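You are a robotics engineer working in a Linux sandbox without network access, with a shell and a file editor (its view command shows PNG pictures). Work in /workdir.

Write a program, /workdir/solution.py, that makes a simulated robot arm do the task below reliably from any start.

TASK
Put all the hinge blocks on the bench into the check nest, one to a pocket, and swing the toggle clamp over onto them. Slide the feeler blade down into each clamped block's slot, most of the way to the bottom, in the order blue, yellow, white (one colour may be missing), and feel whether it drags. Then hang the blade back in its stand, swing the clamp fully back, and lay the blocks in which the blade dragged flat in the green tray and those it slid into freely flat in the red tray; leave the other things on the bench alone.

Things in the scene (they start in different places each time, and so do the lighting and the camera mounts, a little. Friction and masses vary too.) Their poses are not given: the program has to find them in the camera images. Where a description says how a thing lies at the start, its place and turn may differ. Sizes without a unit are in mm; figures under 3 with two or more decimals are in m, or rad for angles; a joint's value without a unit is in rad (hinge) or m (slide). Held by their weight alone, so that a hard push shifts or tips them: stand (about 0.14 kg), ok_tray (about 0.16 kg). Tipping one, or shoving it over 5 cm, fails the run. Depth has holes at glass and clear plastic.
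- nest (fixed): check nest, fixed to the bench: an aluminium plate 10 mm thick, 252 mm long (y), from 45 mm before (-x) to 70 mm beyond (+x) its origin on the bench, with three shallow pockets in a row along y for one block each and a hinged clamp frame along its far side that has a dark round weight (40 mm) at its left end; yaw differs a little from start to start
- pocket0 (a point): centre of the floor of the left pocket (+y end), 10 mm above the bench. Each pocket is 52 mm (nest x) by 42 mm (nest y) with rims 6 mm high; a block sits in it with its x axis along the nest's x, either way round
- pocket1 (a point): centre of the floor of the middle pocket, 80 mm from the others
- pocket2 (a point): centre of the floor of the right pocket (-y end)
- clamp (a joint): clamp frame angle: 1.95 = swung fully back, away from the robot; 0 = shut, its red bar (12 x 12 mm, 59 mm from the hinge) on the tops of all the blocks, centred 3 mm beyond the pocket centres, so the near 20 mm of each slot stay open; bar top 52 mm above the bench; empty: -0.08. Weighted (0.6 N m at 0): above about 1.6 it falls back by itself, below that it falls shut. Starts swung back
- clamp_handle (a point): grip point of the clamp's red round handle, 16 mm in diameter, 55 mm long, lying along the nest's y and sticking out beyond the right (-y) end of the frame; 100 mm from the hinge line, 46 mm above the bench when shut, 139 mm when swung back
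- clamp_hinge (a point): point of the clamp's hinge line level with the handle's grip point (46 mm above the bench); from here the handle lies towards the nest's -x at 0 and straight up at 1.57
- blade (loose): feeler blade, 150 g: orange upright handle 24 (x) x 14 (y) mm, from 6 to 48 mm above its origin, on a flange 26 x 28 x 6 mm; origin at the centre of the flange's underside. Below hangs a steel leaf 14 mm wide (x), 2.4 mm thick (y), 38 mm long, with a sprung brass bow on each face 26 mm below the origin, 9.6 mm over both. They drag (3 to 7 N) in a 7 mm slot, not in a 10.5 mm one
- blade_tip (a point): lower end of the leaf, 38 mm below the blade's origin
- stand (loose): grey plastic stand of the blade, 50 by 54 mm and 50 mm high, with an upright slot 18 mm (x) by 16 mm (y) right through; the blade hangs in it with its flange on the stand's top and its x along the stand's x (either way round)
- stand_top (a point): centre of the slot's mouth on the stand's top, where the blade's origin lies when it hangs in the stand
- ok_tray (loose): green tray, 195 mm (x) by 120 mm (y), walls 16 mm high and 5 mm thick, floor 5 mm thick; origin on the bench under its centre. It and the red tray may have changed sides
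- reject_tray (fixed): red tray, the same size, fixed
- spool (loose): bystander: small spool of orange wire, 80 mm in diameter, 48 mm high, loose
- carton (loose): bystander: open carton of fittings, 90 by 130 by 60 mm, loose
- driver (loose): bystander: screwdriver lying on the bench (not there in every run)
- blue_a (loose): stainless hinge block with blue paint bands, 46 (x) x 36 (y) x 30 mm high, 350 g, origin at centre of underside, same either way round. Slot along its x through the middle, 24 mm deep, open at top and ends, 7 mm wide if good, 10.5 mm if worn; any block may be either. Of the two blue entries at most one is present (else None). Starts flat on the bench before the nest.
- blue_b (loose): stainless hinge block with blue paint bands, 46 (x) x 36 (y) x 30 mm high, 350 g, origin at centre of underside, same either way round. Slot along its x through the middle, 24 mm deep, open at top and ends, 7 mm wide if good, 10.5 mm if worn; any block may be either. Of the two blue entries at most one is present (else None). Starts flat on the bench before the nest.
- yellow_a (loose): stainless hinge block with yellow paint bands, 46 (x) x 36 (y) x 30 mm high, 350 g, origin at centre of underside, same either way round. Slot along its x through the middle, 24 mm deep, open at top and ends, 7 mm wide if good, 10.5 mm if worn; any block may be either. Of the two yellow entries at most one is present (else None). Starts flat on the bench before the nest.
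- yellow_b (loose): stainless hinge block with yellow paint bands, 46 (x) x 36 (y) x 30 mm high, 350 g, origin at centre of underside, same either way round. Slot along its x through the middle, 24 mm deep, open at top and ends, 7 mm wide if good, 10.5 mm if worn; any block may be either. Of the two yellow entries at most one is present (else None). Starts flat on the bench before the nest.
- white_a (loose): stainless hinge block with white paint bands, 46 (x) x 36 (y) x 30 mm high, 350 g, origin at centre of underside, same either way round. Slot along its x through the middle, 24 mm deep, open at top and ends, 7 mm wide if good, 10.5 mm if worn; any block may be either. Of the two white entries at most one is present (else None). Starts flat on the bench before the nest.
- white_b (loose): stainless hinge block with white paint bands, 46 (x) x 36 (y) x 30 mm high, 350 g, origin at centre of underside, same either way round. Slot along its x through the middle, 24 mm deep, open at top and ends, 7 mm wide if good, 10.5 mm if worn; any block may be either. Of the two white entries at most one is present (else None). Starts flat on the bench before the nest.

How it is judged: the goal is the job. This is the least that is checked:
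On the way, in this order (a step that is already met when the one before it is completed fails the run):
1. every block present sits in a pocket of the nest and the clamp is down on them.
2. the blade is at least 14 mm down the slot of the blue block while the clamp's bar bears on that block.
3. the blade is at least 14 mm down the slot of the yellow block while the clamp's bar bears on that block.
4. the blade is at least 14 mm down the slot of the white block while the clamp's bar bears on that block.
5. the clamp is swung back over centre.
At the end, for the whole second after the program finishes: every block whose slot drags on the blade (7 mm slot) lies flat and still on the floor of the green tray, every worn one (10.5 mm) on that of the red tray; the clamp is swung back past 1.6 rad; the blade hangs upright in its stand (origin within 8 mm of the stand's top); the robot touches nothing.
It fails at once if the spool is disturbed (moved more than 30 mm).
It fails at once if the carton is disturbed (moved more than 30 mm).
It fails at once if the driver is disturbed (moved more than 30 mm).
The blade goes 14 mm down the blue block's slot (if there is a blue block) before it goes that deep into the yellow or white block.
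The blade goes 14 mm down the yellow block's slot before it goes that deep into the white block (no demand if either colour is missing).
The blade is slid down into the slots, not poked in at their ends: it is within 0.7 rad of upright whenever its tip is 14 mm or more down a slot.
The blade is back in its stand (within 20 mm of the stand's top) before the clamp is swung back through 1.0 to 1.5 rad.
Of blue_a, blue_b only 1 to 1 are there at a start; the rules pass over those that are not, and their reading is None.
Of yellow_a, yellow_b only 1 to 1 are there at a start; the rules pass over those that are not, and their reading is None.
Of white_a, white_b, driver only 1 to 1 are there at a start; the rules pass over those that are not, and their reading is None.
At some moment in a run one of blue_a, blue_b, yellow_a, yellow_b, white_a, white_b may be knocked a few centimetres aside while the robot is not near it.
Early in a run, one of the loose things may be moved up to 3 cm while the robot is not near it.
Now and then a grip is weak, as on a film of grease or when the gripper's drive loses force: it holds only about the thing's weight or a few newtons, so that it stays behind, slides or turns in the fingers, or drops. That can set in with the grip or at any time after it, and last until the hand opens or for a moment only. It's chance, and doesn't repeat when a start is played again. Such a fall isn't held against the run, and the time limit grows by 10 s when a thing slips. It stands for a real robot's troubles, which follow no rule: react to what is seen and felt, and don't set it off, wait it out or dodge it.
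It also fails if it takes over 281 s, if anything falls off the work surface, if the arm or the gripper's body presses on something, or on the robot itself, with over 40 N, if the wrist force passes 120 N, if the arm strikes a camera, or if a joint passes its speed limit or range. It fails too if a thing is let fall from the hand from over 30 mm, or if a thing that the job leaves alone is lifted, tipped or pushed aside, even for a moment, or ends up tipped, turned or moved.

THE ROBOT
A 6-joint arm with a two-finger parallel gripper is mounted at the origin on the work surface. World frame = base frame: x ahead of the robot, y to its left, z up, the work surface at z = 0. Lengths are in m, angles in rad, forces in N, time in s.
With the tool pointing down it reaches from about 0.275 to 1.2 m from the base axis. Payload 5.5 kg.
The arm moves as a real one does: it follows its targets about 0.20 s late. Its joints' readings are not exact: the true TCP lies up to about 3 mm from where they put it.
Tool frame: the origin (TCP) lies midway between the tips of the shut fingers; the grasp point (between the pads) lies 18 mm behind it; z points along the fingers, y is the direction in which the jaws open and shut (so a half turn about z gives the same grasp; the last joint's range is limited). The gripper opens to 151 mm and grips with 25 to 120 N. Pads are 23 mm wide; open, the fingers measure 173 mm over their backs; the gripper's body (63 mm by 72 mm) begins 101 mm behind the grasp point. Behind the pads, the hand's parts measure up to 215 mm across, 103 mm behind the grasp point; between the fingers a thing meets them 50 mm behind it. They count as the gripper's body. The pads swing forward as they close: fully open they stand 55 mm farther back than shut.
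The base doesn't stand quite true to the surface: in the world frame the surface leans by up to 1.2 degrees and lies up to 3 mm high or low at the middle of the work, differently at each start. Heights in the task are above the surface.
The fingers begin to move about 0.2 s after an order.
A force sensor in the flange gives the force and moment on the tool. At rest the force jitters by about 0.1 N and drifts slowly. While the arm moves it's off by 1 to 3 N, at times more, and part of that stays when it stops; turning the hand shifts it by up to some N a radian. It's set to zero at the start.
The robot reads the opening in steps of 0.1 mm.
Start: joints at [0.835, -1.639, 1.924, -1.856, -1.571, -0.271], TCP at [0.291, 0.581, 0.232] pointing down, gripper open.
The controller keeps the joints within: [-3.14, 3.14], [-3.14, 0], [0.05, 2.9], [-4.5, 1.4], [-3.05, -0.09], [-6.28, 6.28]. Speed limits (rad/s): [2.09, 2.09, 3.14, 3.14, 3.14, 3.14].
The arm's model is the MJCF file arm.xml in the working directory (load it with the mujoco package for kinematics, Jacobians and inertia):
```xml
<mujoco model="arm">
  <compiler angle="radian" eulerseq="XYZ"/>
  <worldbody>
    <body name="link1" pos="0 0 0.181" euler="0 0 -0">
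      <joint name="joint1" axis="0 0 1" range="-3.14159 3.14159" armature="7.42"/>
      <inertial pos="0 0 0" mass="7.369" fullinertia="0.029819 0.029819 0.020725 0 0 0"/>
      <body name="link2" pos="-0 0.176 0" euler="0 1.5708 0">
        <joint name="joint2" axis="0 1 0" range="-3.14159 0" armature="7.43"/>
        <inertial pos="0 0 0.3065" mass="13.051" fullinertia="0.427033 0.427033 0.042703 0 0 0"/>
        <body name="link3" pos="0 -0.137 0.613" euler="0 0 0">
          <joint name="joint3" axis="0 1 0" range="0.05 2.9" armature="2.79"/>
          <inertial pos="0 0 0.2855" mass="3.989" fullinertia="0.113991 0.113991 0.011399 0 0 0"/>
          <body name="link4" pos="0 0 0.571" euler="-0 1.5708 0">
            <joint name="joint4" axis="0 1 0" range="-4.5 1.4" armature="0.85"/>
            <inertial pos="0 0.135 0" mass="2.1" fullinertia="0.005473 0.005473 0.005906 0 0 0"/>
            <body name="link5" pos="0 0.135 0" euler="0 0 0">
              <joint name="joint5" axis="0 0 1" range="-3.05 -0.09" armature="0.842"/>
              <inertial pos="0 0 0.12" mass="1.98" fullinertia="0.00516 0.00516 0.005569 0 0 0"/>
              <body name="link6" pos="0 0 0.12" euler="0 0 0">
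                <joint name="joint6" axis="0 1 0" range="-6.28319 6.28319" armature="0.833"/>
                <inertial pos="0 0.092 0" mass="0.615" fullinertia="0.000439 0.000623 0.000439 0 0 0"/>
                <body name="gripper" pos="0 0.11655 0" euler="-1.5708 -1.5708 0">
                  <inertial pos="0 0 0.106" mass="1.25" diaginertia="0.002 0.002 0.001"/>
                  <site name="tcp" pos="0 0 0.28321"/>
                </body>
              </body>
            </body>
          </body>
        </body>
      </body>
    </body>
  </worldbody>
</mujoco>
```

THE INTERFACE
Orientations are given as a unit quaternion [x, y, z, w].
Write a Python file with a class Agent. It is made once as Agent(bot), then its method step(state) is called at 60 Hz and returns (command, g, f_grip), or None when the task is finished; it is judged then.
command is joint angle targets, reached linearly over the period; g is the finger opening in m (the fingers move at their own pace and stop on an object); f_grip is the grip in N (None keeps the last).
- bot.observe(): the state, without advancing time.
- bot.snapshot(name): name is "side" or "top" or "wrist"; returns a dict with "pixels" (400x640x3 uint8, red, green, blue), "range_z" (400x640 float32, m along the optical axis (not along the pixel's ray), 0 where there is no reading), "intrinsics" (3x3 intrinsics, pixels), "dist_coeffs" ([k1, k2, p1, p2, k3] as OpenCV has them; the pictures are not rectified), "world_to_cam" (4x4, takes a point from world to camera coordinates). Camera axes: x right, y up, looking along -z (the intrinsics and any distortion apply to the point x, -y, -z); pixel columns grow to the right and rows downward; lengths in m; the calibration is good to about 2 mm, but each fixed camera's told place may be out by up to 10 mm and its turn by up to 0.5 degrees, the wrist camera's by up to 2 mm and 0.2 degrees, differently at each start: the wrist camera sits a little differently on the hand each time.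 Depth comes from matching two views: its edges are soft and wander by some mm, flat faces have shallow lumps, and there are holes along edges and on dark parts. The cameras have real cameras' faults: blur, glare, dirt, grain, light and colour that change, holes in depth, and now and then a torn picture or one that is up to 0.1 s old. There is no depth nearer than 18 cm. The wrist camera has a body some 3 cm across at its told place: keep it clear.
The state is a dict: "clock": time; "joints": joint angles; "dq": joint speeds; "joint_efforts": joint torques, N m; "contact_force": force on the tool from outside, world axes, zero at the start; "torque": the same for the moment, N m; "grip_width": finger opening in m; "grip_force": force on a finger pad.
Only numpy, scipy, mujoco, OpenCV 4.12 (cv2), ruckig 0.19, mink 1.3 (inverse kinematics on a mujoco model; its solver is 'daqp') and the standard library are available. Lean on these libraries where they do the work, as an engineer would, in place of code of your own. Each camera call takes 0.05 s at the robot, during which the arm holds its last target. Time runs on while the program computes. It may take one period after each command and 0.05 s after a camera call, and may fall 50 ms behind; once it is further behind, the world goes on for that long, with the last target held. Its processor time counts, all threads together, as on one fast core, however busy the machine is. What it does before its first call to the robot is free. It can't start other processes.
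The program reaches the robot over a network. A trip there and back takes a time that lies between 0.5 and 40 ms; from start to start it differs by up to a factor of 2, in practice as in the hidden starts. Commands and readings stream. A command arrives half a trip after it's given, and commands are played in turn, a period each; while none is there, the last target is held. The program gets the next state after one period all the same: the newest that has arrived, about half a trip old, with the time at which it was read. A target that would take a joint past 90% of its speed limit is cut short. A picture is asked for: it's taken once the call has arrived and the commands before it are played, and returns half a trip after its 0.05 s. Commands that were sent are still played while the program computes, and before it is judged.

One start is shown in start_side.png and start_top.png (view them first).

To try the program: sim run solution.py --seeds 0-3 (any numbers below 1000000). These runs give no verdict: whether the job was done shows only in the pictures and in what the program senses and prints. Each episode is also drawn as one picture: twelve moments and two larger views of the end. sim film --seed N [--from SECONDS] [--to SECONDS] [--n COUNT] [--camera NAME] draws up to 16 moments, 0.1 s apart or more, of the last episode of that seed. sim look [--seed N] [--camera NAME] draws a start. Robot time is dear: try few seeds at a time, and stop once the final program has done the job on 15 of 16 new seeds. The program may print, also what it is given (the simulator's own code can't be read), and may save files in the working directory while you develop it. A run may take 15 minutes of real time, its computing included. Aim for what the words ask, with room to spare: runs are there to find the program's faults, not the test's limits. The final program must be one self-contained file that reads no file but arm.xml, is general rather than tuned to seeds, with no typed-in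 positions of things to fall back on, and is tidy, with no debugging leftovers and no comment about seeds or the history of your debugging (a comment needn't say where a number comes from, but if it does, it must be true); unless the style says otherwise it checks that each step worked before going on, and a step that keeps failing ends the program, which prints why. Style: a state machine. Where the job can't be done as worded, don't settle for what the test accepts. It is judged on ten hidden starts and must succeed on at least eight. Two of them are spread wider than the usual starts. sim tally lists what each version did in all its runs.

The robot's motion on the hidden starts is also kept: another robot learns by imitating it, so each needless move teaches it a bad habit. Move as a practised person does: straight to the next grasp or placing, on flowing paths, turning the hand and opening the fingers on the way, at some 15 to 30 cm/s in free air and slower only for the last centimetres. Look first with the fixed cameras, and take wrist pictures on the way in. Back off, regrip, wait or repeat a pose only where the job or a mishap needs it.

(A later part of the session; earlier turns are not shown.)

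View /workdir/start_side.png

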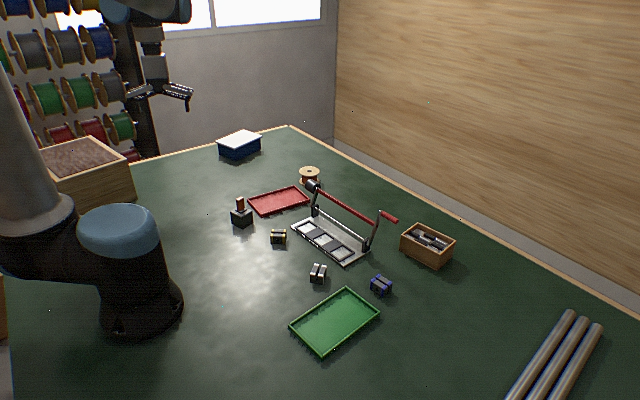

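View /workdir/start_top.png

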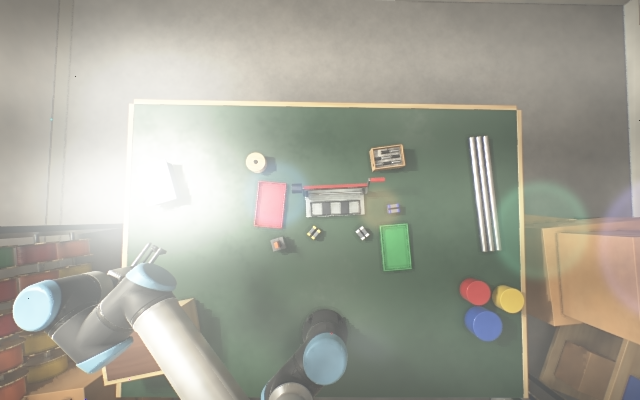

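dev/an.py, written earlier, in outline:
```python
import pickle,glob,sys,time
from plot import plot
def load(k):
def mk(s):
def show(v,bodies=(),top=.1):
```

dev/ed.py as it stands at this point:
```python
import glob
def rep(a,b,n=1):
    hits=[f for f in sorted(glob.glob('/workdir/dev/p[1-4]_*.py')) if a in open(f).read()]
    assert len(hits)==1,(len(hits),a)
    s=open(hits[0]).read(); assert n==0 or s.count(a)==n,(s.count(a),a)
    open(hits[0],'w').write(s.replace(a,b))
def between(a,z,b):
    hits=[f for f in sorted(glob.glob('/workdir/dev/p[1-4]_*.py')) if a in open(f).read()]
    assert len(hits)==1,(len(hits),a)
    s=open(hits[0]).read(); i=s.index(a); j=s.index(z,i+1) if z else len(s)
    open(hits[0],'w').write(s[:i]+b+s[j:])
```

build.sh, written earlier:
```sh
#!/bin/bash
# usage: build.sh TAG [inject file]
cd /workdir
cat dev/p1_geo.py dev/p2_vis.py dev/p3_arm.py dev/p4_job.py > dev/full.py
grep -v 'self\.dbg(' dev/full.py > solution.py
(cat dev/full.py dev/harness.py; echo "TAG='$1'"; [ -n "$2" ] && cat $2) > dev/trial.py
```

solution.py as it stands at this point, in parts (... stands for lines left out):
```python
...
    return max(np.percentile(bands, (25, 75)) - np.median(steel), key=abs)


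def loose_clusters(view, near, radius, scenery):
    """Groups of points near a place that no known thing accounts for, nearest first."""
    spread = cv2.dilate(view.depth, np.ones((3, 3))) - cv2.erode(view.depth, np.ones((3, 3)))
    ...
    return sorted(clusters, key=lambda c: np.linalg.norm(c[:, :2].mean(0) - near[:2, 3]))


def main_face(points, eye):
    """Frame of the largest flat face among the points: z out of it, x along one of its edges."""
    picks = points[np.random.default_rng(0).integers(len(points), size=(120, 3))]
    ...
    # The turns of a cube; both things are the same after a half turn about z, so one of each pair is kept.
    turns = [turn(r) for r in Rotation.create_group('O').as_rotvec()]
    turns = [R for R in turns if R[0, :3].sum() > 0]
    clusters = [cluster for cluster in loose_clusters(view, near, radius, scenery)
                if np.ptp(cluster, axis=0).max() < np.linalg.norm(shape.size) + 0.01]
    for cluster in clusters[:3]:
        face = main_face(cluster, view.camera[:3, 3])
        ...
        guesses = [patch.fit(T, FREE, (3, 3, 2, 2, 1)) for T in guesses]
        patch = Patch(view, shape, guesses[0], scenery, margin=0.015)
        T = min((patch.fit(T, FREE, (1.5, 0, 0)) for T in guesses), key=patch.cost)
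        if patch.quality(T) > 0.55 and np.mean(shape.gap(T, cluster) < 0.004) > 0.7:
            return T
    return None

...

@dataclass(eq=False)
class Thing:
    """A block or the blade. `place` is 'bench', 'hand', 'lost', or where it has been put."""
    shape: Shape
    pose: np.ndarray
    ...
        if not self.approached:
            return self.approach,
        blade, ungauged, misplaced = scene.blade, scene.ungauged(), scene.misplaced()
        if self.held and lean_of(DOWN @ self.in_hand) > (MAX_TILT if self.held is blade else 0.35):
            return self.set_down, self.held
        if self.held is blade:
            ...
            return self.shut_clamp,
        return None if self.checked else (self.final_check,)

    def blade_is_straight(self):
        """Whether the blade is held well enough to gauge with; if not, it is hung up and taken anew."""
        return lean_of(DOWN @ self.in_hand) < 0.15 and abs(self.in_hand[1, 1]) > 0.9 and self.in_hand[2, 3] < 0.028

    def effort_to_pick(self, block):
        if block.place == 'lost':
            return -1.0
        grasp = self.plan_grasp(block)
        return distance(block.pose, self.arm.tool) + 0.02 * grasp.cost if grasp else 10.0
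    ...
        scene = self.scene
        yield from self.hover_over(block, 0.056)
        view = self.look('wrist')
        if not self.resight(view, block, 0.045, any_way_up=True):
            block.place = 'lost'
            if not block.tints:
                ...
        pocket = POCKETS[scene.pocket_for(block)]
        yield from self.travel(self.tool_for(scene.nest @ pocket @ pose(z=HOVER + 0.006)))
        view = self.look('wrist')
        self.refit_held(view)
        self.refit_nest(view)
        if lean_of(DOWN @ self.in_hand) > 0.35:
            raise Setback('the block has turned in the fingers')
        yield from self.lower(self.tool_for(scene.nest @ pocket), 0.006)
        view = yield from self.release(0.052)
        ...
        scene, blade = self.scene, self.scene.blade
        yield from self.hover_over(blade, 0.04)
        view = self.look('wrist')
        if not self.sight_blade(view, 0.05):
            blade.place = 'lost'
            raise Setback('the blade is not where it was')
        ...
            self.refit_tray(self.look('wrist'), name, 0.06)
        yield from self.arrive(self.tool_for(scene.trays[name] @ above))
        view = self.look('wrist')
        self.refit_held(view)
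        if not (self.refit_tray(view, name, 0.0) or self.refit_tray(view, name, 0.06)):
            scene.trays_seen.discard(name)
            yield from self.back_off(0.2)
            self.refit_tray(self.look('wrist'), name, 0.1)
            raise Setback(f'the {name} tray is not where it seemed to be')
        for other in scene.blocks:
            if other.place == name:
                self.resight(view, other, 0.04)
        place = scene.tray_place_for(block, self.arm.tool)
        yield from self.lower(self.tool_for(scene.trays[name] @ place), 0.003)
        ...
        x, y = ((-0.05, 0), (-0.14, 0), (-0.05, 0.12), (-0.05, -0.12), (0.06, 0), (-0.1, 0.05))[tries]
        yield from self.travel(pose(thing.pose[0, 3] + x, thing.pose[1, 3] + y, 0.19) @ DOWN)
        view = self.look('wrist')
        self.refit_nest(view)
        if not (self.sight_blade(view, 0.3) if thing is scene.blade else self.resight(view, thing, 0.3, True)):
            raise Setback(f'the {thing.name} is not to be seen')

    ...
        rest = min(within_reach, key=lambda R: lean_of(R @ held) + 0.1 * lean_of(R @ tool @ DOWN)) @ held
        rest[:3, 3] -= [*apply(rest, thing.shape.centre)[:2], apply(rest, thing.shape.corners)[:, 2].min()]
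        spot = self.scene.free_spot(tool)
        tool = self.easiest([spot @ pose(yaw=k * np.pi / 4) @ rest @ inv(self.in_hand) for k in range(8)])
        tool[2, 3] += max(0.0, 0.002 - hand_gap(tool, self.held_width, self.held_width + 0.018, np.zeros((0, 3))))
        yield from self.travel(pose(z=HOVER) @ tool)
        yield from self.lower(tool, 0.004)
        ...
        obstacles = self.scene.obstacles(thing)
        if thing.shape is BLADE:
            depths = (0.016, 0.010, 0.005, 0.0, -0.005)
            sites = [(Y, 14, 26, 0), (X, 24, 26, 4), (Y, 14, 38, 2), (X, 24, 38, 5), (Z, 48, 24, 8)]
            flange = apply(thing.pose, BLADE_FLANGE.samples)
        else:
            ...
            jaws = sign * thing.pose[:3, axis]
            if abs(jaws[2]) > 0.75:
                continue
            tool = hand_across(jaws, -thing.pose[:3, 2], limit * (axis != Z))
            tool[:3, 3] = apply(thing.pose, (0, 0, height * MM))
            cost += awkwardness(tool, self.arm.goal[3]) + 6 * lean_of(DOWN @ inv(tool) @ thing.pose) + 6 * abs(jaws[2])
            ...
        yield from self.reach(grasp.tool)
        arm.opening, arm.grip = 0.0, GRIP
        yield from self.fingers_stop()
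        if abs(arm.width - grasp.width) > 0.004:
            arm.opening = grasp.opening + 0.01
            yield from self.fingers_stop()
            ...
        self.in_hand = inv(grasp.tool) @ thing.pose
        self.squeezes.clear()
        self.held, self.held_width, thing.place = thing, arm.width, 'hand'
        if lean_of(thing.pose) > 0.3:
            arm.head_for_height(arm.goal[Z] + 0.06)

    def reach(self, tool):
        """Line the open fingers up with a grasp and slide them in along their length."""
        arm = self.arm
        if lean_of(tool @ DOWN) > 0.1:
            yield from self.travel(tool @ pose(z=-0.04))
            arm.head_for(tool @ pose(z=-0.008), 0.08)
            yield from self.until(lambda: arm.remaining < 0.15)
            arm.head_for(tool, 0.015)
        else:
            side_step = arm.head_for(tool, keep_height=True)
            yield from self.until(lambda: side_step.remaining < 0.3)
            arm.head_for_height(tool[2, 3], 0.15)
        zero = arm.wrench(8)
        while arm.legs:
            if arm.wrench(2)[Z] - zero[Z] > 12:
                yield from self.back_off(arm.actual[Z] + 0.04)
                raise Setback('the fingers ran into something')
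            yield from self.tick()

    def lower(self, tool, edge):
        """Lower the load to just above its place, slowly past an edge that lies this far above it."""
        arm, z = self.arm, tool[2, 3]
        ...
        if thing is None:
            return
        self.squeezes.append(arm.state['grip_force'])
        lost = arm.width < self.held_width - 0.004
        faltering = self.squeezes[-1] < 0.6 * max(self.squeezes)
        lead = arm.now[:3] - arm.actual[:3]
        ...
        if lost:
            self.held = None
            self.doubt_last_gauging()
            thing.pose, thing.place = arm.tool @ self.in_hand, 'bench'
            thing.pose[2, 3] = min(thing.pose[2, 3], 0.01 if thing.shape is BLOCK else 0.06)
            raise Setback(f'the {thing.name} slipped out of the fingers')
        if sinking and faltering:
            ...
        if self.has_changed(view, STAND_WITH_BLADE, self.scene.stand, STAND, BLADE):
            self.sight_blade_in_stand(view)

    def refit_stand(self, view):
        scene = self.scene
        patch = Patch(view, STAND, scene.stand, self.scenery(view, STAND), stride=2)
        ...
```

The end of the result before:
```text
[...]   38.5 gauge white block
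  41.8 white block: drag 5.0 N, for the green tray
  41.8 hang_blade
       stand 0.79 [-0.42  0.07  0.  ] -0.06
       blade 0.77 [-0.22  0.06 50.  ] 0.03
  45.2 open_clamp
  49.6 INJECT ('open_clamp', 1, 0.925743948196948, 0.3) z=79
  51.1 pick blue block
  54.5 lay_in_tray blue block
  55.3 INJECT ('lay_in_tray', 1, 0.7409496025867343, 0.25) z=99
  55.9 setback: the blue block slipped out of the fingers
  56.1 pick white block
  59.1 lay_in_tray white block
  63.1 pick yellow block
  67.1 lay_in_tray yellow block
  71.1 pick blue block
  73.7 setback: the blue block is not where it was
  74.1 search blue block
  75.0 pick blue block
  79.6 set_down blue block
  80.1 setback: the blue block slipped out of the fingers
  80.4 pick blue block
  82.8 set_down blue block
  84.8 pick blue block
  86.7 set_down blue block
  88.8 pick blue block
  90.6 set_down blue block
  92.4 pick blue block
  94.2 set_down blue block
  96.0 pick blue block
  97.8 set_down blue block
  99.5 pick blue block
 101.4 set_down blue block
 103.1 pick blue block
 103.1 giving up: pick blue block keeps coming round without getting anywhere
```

```bash
cd /workdir; export OPENBLAS_NUM_THREADS=1; cat > dev/t7.py <<'E'
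from an import *
ims=[]
for a in sys.argv[1:]:
    k,t=a.split(':');sh=load(k)[0];s=min(sh,key=lambda s:abs(s['st']['clock']-float(t)));print(s['title'],s['st']['clock']);ims.append(show(mk(s),s['bodies']))
cv2.imwrite('pics/a.png',np.vstack(ims))
E
python dev/t7.py f_3169:24.9 f_3169:28.4 f_6273:64 f_6273:66.5 f_6273:71.5; cp pics/a.png pics/c.png; python dev/t7.py f_7654:73.5 f_7654:76.5 f_7654:81.5 f_7654:86 f_7654:89.3;  python dev/an.py f_6273 c 66 73
```

View /workdir/pics/c.png

View /workdir/pics/a.png

```text
take_blade 25.0667
take_blade 28.6083
pick blue block 64.2
search blue block 66.7583
lay_in_tray white block 71.6167
pick blue block 73.7167
pick blue block 76.2667
pick blue block 81.5
pick blue block 85.4083
pick blue block 89.375
```

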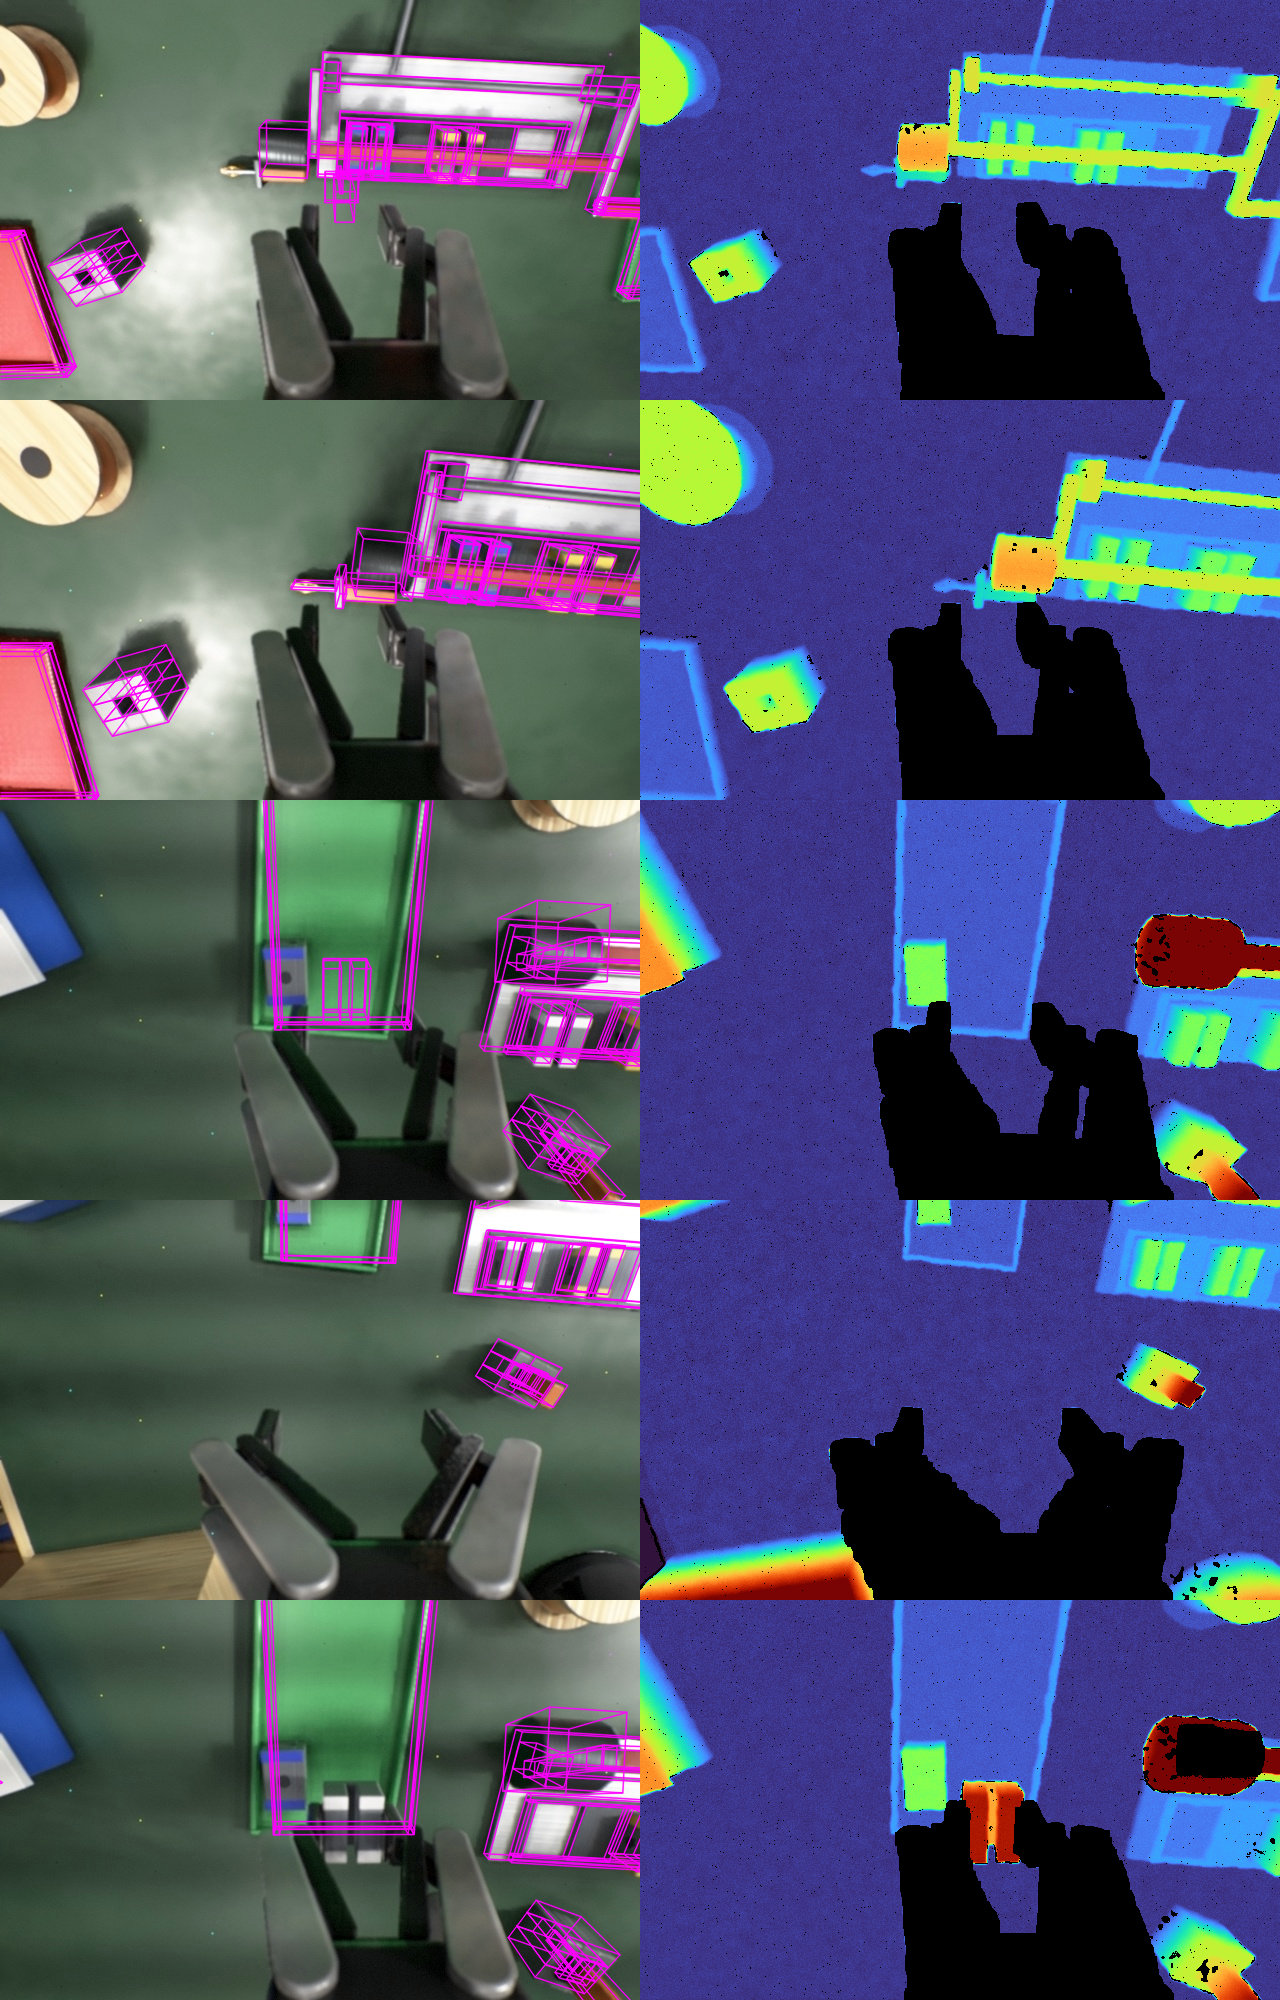

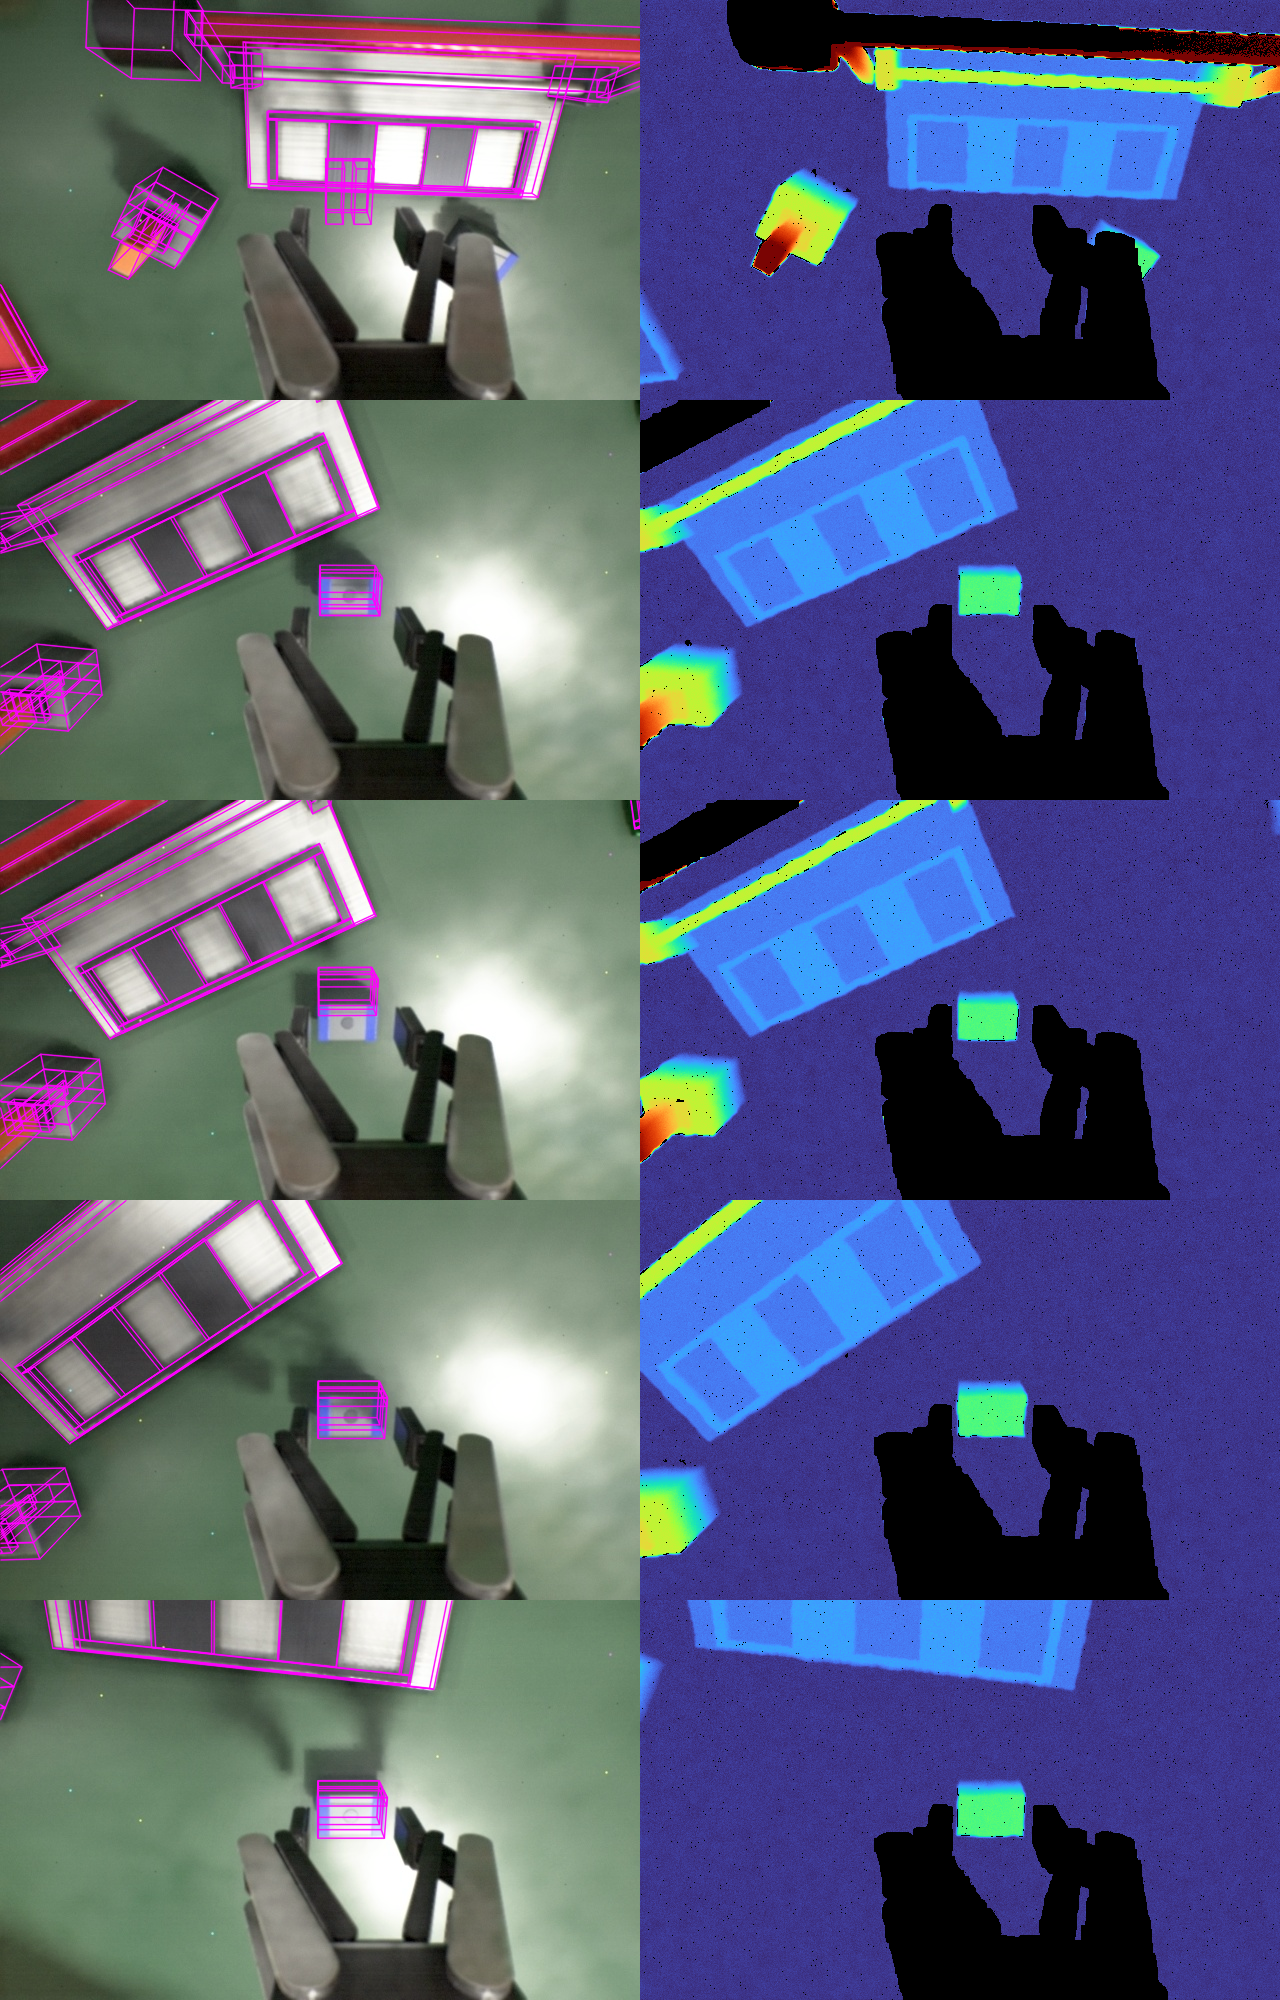

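```bash
cd /workdir/dev; python - <<'E'
from ed import *
rep('''        tool = self.easiest([spot @ pose(yaw=k * np.pi / 4) @ rest @ inv(self.in_hand) for k in range(8)])
''','''        rests = [spot @ pose(yaw=k * np.pi / 6) @ rest for k in range(12)]
        # The next grasp leans towards the thing's top, so that must not face the robot's base.
        tool = self.easiest([T @ inv(self.in_hand) for T in rests if T[:2, 2] @ spot[:2, 3] > -0.02])
''')
between("def loose_clusters(","def main_face",'''def loose_clusters(view, near, radius, lowest, scenery):
    """Groups of points near a place that no known thing accounts for, nearest first."""
    spread = cv2.morphologyEx(view.depth, cv2.MORPH_GRADIENT, np.ones((3, 3)))
    points = view.points[view.valid & (spread < 0.008) & (view.points[..., 2] > lowest)]
    points = points[np.linalg.norm(points[:, :2] - near[:2, 3], axis=1) < radius + 0.08]
    for shape, T in scenery:
        points = points[shape.gap(T, points) > 0.0035]
    if len(points) < 60:
        return []
    cells = ((points[:, :2] - points[:, :2].min(0)) / 0.004).astype(int)
    count = np.zeros(cells.max(0) + 1)
    np.add.at(count, tuple(cells.T), 1)
    labels = ndimage.label(ndimage.binary_dilation(count >= 4, np.ones((3, 3))), np.ones((3, 3)))[0][tuple(cells.T)]
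    clusters = [points[labels == k] for k in range(1, labels.max() + 1) if np.sum(labels == k) >= 60]
    reach = [np.linalg.norm(cluster[:, :2].mean(0) - near[:2, 3]) for cluster in clusters]
    return [clusters[k] for k in np.argsort(reach) if reach[k] < radius]


''')
rep('''    clusters = [cluster for cluster in loose_clusters(view, near, radius, scenery)
''','''    lowest = 0.019 if shape is BLOCK else 0.006
    clusters = [cluster for cluster in loose_clusters(view, near, radius, lowest, scenery)
''')
rep("if patch.quality(T) > 0.55 and np.mean(shape.gap(T, cluster) < 0.004) > 0.7:\n            return T",
"""stands_free = np.mean(patch.error(T) > 0.008) < 0.12
        if patch.quality(T) > 0.55 and stands_free and np.mean(shape.gap(T, cluster) < 0.004) > 0.7:
            return T""")
# dropped things first; fixtures may have been shoved
rep('''        if block.place == 'lost':
            return -1.0''','''        if block.place in ('lost', 'dropped') or lean_of(block.pose) > 0.1 and self.plan_grasp(block):
            return -1.0''')
rep("thing.pose, thing.place = arm.tool @ self.in_hand, 'bench'\n            thing.pose[2, 3]","thing.pose, thing.place = arm.tool @ self.in_hand, 'dropped'\n            thing.pose[2, 3]")
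rep("`place` is 'bench', 'hand', 'lost', or where it has been put.","`place` is 'bench', 'hand', 'dropped', 'lost', or where it has been put.")
rep('''        if not self.resight(view, block, 0.045, any_way_up=True):''','''        if block.place == 'dropped':
            self.refit_light_things(view)
        if not self.resight(view, block, 0.045, any_way_up=True):''')
rep('''        if not self.sight_blade(view, 0.05):''','''        if blade.place == 'dropped':
            self.refit_light_things(view)
        if not self.sight_blade(view, 0.05):''')
rep('''        self.refit_nest(view)
        if not (self.sight_blade''','''        self.refit_nest(view)
        self.refit_light_things(view)
        if not (self.sight_blade''')
rep('''    def refit_stand(self''','''    def refit_light_things(self, view):
        """A falling thing may have shoved a tray or the stand."""
        scene = self.scene
        for name, T in scene.trays.items():
            if view.share_seen(TRAY, T) > 0.35:
                self.refit_tray(view, name, 0.05)
        if scene.blade.place == 'stand':
            self.glance_at_stand(view)
        elif view.share_seen(STAND, scene.stand) > 0.5:
            self.refit_stand(view)

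    def refit_stand(self''')
rep("(Z, 48, 24, 8)]","(Z, 48, 24, 8),\n                     (Y, 6, -26, 12), (X, 14, -24, 12)]")
rep("limit * (axis != Z))","limit * (axis != Z and height > 0))")
rep("if abs(arm.width - grasp.width) > 0.004:","if abs(arm.width - grasp.width) > 0.0045 or arm.width < 0.0005:")
rep("lost = arm.width < self.held_width - 0.004","lost = arm.width < max(self.held_width - 0.004, self.held_width / 3)")
rep('''        if lean_of(thing.pose) > 0.3:
            arm.head_for_height(arm.goal[Z] + 0.06)
''','''        if lean_of(thing.pose) > 0.3:
            yield from self.draw_clear(thing)

    def draw_clear(self, thing):
        """Lift a fallen thing, after sliding it out from under whatever overhangs it."""
        arm, obstacles = self.arm, self.scene.obstacles()
        obstacles = obstacles[np.linalg.norm(obstacles - thing.pose[:3, 3], axis=1) < 0.2]
        tool = from_coordinates(arm.goal)

        def is_free(slide):
            way = [pose(*share * slide, 0.001) for share in (0.3, 0.6, 1.0)]
            way += [pose(*slide, z) for z in np.arange(0.01, 0.06, 0.01)]
            return all(thing.shape.gap(step @ thing.pose, obstacles).min(initial=1) > -0.0015
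                       and hand_gap(step @ tool, arm.width, arm.width, obstacles) > 0 for step in way)

        slides = [np.zeros(2)] + [length * pose(yaw=k * np.pi / 4)[:2, 0] for length in (0.03, 0.06) for k in range(8)]
        slide = next(filter(is_free, slides), slides[0])
        if slide.any():
            arm.head_for(pose(*slide, 0.001) @ tool, 0.05)
            yield from self.until(lambda: arm.remaining < 0.1)
        arm.head_for_height(arm.goal[Z] + 0.06, 0.12)
        yield from self.until(lambda: arm.remaining < 0.25)
''')
rep("if self.held and lean_of(DOWN @ self.in_hand) > (MAX_TILT if self.held is blade else 0.35):","if self.held and self.is_held_awkwardly():")
rep('''    def blade_is_straight(''','''    def is_held_awkwardly(self):
        if self.held.shape is BLOCK:
            return lean_of(DOWN @ self.in_hand) > 0.35
        by_the_leaf = inv(self.in_hand)[2, 3] < 0
        return by_the_leaf or lean_of(DOWN @ self.in_hand) > MAX_TILT

    def blade_is_straight(''')
rep("        if lean_of(DOWN @ self.in_hand) > 0.35:\n            raise","        if self.is_held_awkwardly():\n            raise")
rep('''        self.refit_held(view)
        if not (self.refit_tray''','''        self.refit_held(view)
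        if self.is_held_awkwardly():
            raise Setback('the block has turned in the fingers')
        if not (self.refit_tray''')
rep('''            if other.place == name:
                self.resight(view, other, 0.04)''','''            if other.place == name and self.has_changed(view, BLOCK, other.pose, other):
                self.resight(view, other, 0.05, any_way_up=True)''')
E
cd ..; export OPENBLAS_NUM_THREADS=1; python dev/an.py f_7654 c 77 81.5; dev/build.sh g dev/inj2.py; sim run dev/trial.py --seeds 10-13 | grep -v '^ *[0-9.]* s '; tail -n 200 data/g_*.txt | grep -v 'plane\|lower\|seated\|handle \|  tray\|  held'
```

View /workdir/pics/b.png

```text
seed 10: ran (106.76 s, 1.02 s of it while the program computed)
  peaks (forces smoothed over 0.04 s; joint_speed as a share of its limit): {'wrist_N': 61.51, 'joint_speed': 0.66}
  printed:
    [('gauge', 1, 0.9869967392109643, 0.5), ('hang_blade', 2, 1.4951581830464187, 0.5), ('lay_in_tray', 1, 0.994308221872922, 0.25), ('open_clamp', 1, 0.6004732549555942, 0.3)]
    log g_3169
seed 11: stopped at 103.01 s: the arm or the gripper's body pressed on something with over 40 N (gripper body/arm wrist3 on clamp_c4) (103.01 s, 0.89 s of it while the program computed)
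  peaks (forces smoothed over 0.04 s; joint_speed as a share of its limit): {'wrist_N': 40.14, 'joint_speed': 0.71}
  printed:
    [('gauge', 1, 1.2394960008570948, 0.5), ('hang_blade', 2, 0.8374072119197011, 0.5), ('lay_in_tray', 1, 0.7409496025867343, 0.25), ('open_clamp', 1, 0.925743948196948, 0.3)]
seed 12: ran (98.22 s, 0.62 s of it while the program computed)
  peaks (forces smoothed over 0.04 s; joint_speed as a share of its limit): {'wrist_N': 66.67, 'joint_speed': 0.76}
  printed:
    [('gauge', 1, 1.288323271445885, 0.5), ('hang_blade', 2, 1.3525503495671871, 0.5), ('lay_in_tray', 1, 1.9345419885552269, 0.25), ('open_clamp', 1, 0.24269253072030594, 0.3)]
    log g_6273
seed 13: ran (96.86 s, 0.53 s of it while the program computed)
  peaks (forces smoothed over 0.04 s; joint_speed as a share of its limit): {'wrist_N': 22.49, 'joint_speed': 0.72}
  printed:
    [('gauge', 1, 1.7241441453443325, 0.5), ('hang_blade', 2, 1.1051172872231405, 0.5), ('lay_in_tray', 1, 0.6902917984322293, 0.25), ('open_clamp', 1, 0.2989604088155573, 0.3)]
    log g_4902
seed 10 drawn, picture: /workdir/pics/film_33_10.png
seed 11 drawn, picture: /workdir/pics/film_33_11.png
seed 12 drawn, picture: /workdir/pics/film_33_12.png
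seed 13 drawn, picture: /workdir/pics/film_33_13.png
4 run
==> data/g_3169.txt <==
   0.0 survey
   0.3 approach
       blade 0.81 [ 0.12 -0.23 50.  ] -0.00
   2.3 pick blue block
   4.4 seat blue block
   7.2 pick yellow block
   9.8 seat yellow block
  12.7 shut_clamp
  18.2 take_blade
       blade 0.79 [-0.05  0.04 50.  ] -0.00
  22.3 gauge blue block
  23.3 INJECT ('gauge', 1, 0.9869967392109643, 0.5) z=135
  24.2 setback: the blade slipped out of the fingers
  24.4 take_blade
       stand 0.86 [ 2.73 -0.9   0.  ] -0.00
  28.8 set_down blade
       touch 3.58 0.18
  32.0 take_blade
  33.9 setback: the blade is not where it was
  34.5 search blade
       stand 0.85 [-0.77 -0.74  0.  ] -0.03
       blade -7.33 [-0.01 -0.05 50.  ] 0.04
  35.7 take_blade
  40.7 hang_blade
       stand 0.84 [-1.69  1.88  0.  ] 0.02
       blade 0.83 [-0.03 -0.37 50.  ] -0.02
  46.0 take_blade
       blade 0.75 [-0.28 -0.26 50.  ] -0.05
  49.3 gauge blue block
  53.3 blue block: drag 0.0 N, for the red tray
  53.3 gauge yellow block
  56.6 yellow block: drag 5.3 N, for the green tray
  56.6 hang_blade
  58.1 INJECT ('hang_blade', 2, 1.4951581830464187, 0.5) z=146
  58.7 setback: the grip on the blade is giving way
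  58.7 hang_blade
  59.0 setback: the blade slipped out of the fingers
  59.0 take_blade
       stand 0.77 [-0.17  4.21  0.  ] -0.02
       blade -6.64 [ 0.55  0.41 50.  ] 0.11
  63.6 hang_blade
       stand 0.55 [0.67 0.94 0.  ] 0.07
       blade 0.82 [-0.62  0.8  50.  ] -0.02
  68.9 take_blade
       blade 0.75 [-0.15  0.11 50.  ] 0.02
  72.1 gauge yellow block
  76.5 yellow block: drag 3.8 N, for the green tray
  76.5 hang_blade
       stand 0.79 [ 0.34 -0.25  0.  ] -0.00
       blade 0.81 [-0.    0.14 50.  ] 0.05
  80.6 open_clamp
  85.3 INJECT ('open_clamp', 1, 0.6004732549555942, 0.3) z=43
  87.1 pick yellow block
  90.5 lay_in_tray yellow block
  91.5 INJECT ('lay_in_tray', 1, 0.994308221872922, 0.25) z=84
  92.1 setback: the yellow block slipped out of the fingers
  92.3 pick yellow block
  94.6 lay_in_tray yellow block
  97.1 pick blue block
 100.5 lay_in_tray blue block
 104.5 final_check
 105.2 finished: blue block in the red tray, yellow block in the green tray
==> data/g_4902.txt <==
   0.0 survey
   0.2 approach
       blade 0.79 [-0.25  0.01 50.  ] 0.01
   2.6 pick blue block
   4.7 seat blue block
   7.7 pick yellow block
  10.8 seat yellow block
  13.9 pick white block
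  17.4 seat white block
  20.9 shut_clamp
  26.3 take_blade
       blade 0.75 [-0.18 -0.23 50.  ] -0.01
  29.6 gauge blue block
  31.4 INJECT ('gauge', 1, 1.7241441453443325, 0.5) z=109
  31.6 setback: the grip on the blade is giving way
  31.6 gauge blue block
  31.7 setback: the blade has turned in the fingers
  31.9 hang_blade
       stand 0.79 [-0.17  0.35  0.  ] -0.03
       blade 0.79 [ 0.23  0.19 50.  ] 0.06
  35.0 take_blade
       blade 0.80 [ 0.33  0.11 50.  ] 0.03
  36.7 gauge blue block
  40.3 blue block: drag 5.5 N, for the green tray
  40.3 gauge yellow block
  43.5 yellow block: drag 0.6 N, for the red tray
  43.5 gauge white block
  46.7 white block: drag 5.3 N, for the green tray
  46.7 hang_blade
  47.9 INJECT ('hang_blade', 2, 1.1051172872231405, 0.5) z=146
  48.1 setback: the grip on the blade is giving way
  48.1 hang_blade
  48.5 setback: the blade has shifted in the fingers
  48.7 hang_blade
  48.8 setback: the blade slipped out of the fingers
  48.8 take_blade
       stand 0.77 [-1.16  0.09  0.  ] 0.01
       blade 0.78 [ 0.9  -0.37 50.  ] 0.18
  50.7 gauge white block
  54.4 white block: drag 5.5 N, for the green tray
  54.4 hang_blade
       stand 0.83 [-0.09 -0.13  0.  ] -0.04
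       blade 0.79 [-0.1  -0.11 50.  ] -0.00
  57.8 open_clamp
  61.1 INJECT ('open_clamp', 1, 0.2989604088155573, 0.3) z=22
  63.8 open_clamp
  68.2 pick white block
  71.6 lay_in_tray white block
  72.1 setback: the white block slipped out of the fingers
  72.3 pick white block
  74.0 lay_in_tray white block
  77.8 pick yellow block
  81.6 lay_in_tray yellow block
  82.1 setback: the yellow block slipped out of the fingers
  82.4 pick yellow block
  84.0 lay_in_tray yellow block
  87.3 pick blue block
  90.1 lay_in_tray blue block
  94.4 final_check
  95.0 finished: white block in the green tray, blue block in the green tray, yellow block in the red tray
==> data/g_6273.txt <==
   0.0 survey
   0.3 approach
       blade 0.80 [-0.12  0.14 50.  ] 0.01
   2.7 pick white block
   4.8 seat white block
   8.2 pick yellow block
  11.8 seat yellow block
  12.2 setback: the yellow block slipped out of the fingers
  12.5 pick yellow block
  14.2 seat yellow block
  18.0 pick blue block
  21.4 seat blue block
  24.7 shut_clamp
  30.1 take_blade
       blade 0.73 [ 0.15 -0.03 50.  ] 0.01
  33.5 gauge blue block
  34.8 INJECT ('gauge', 1, 1.288323271445885, 0.5) z=132
  35.0 setback: the grip on the blade is giving way
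  35.0 gauge blue block
  35.2 setback: the grip on the blade is giving way
  35.2 gauge blue block
  35.6 setback: the blade has turned in the fingers
  35.8 hang_blade
  35.8 setback: the blade slipped out of the fingers
  35.8 take_blade
       stand 0.88 [0.58 1.27 0.  ] -0.03
  37.6 gauge blue block
  40.2 blue block: drag 5.0 N, for the green tray
  40.2 gauge yellow block
  43.4 yellow block: drag 0.3 N, for the red tray
  43.4 gauge white block
  46.7 white block: drag 5.1 N, for the green tray
  46.7 hang_blade
       stand 0.81 [-0.68 -1.24  0.  ] 0.01
  48.2 INJECT ('hang_blade', 2, 1.3525503495671871, 0.5) z=121
  48.4 setback: the grip on the blade is giving way
  48.4 hang_blade
       stand 0.78 [-0.39  0.14  0.  ] 0.00
  49.1 setback: the blade slipped out of the fingers
  49.4 take_blade
       stand 0.78 [ 0.05 -0.19  0.  ] -0.01
       blade 0.58 [-0.36 -0.43 50.  ] -0.17
  50.0 open_clamp
  52.9 INJECT ('open_clamp', 1, 0.24269253072030594, 0.3) z=23
  55.6 open_clamp
  60.0 pick blue block
  63.5 lay_in_tray blue block
  65.4 INJECT ('lay_in_tray', 1, 1.9345419885552269, 0.25) z=127
  65.7 setback: the grip on the blue block is giving way
  65.7 lay_in_tray blue block
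  66.0 setback: the blue block slipped out of the fingers
  66.0 pick blue block
       blade 0.79 [-0.35 -1.4  50.  ] -0.26
  71.2 set_down blue block
  75.9 pick blue block
  79.2 lay_in_tray blue block
  81.8 pick white block
  85.0 lay_in_tray white block
  88.5 pick yellow block
  92.1 lay_in_tray yellow block
  95.9 final_check
  96.6 finished: blue block in the green tray, white block in the green tray, yellow block in the red tray
```

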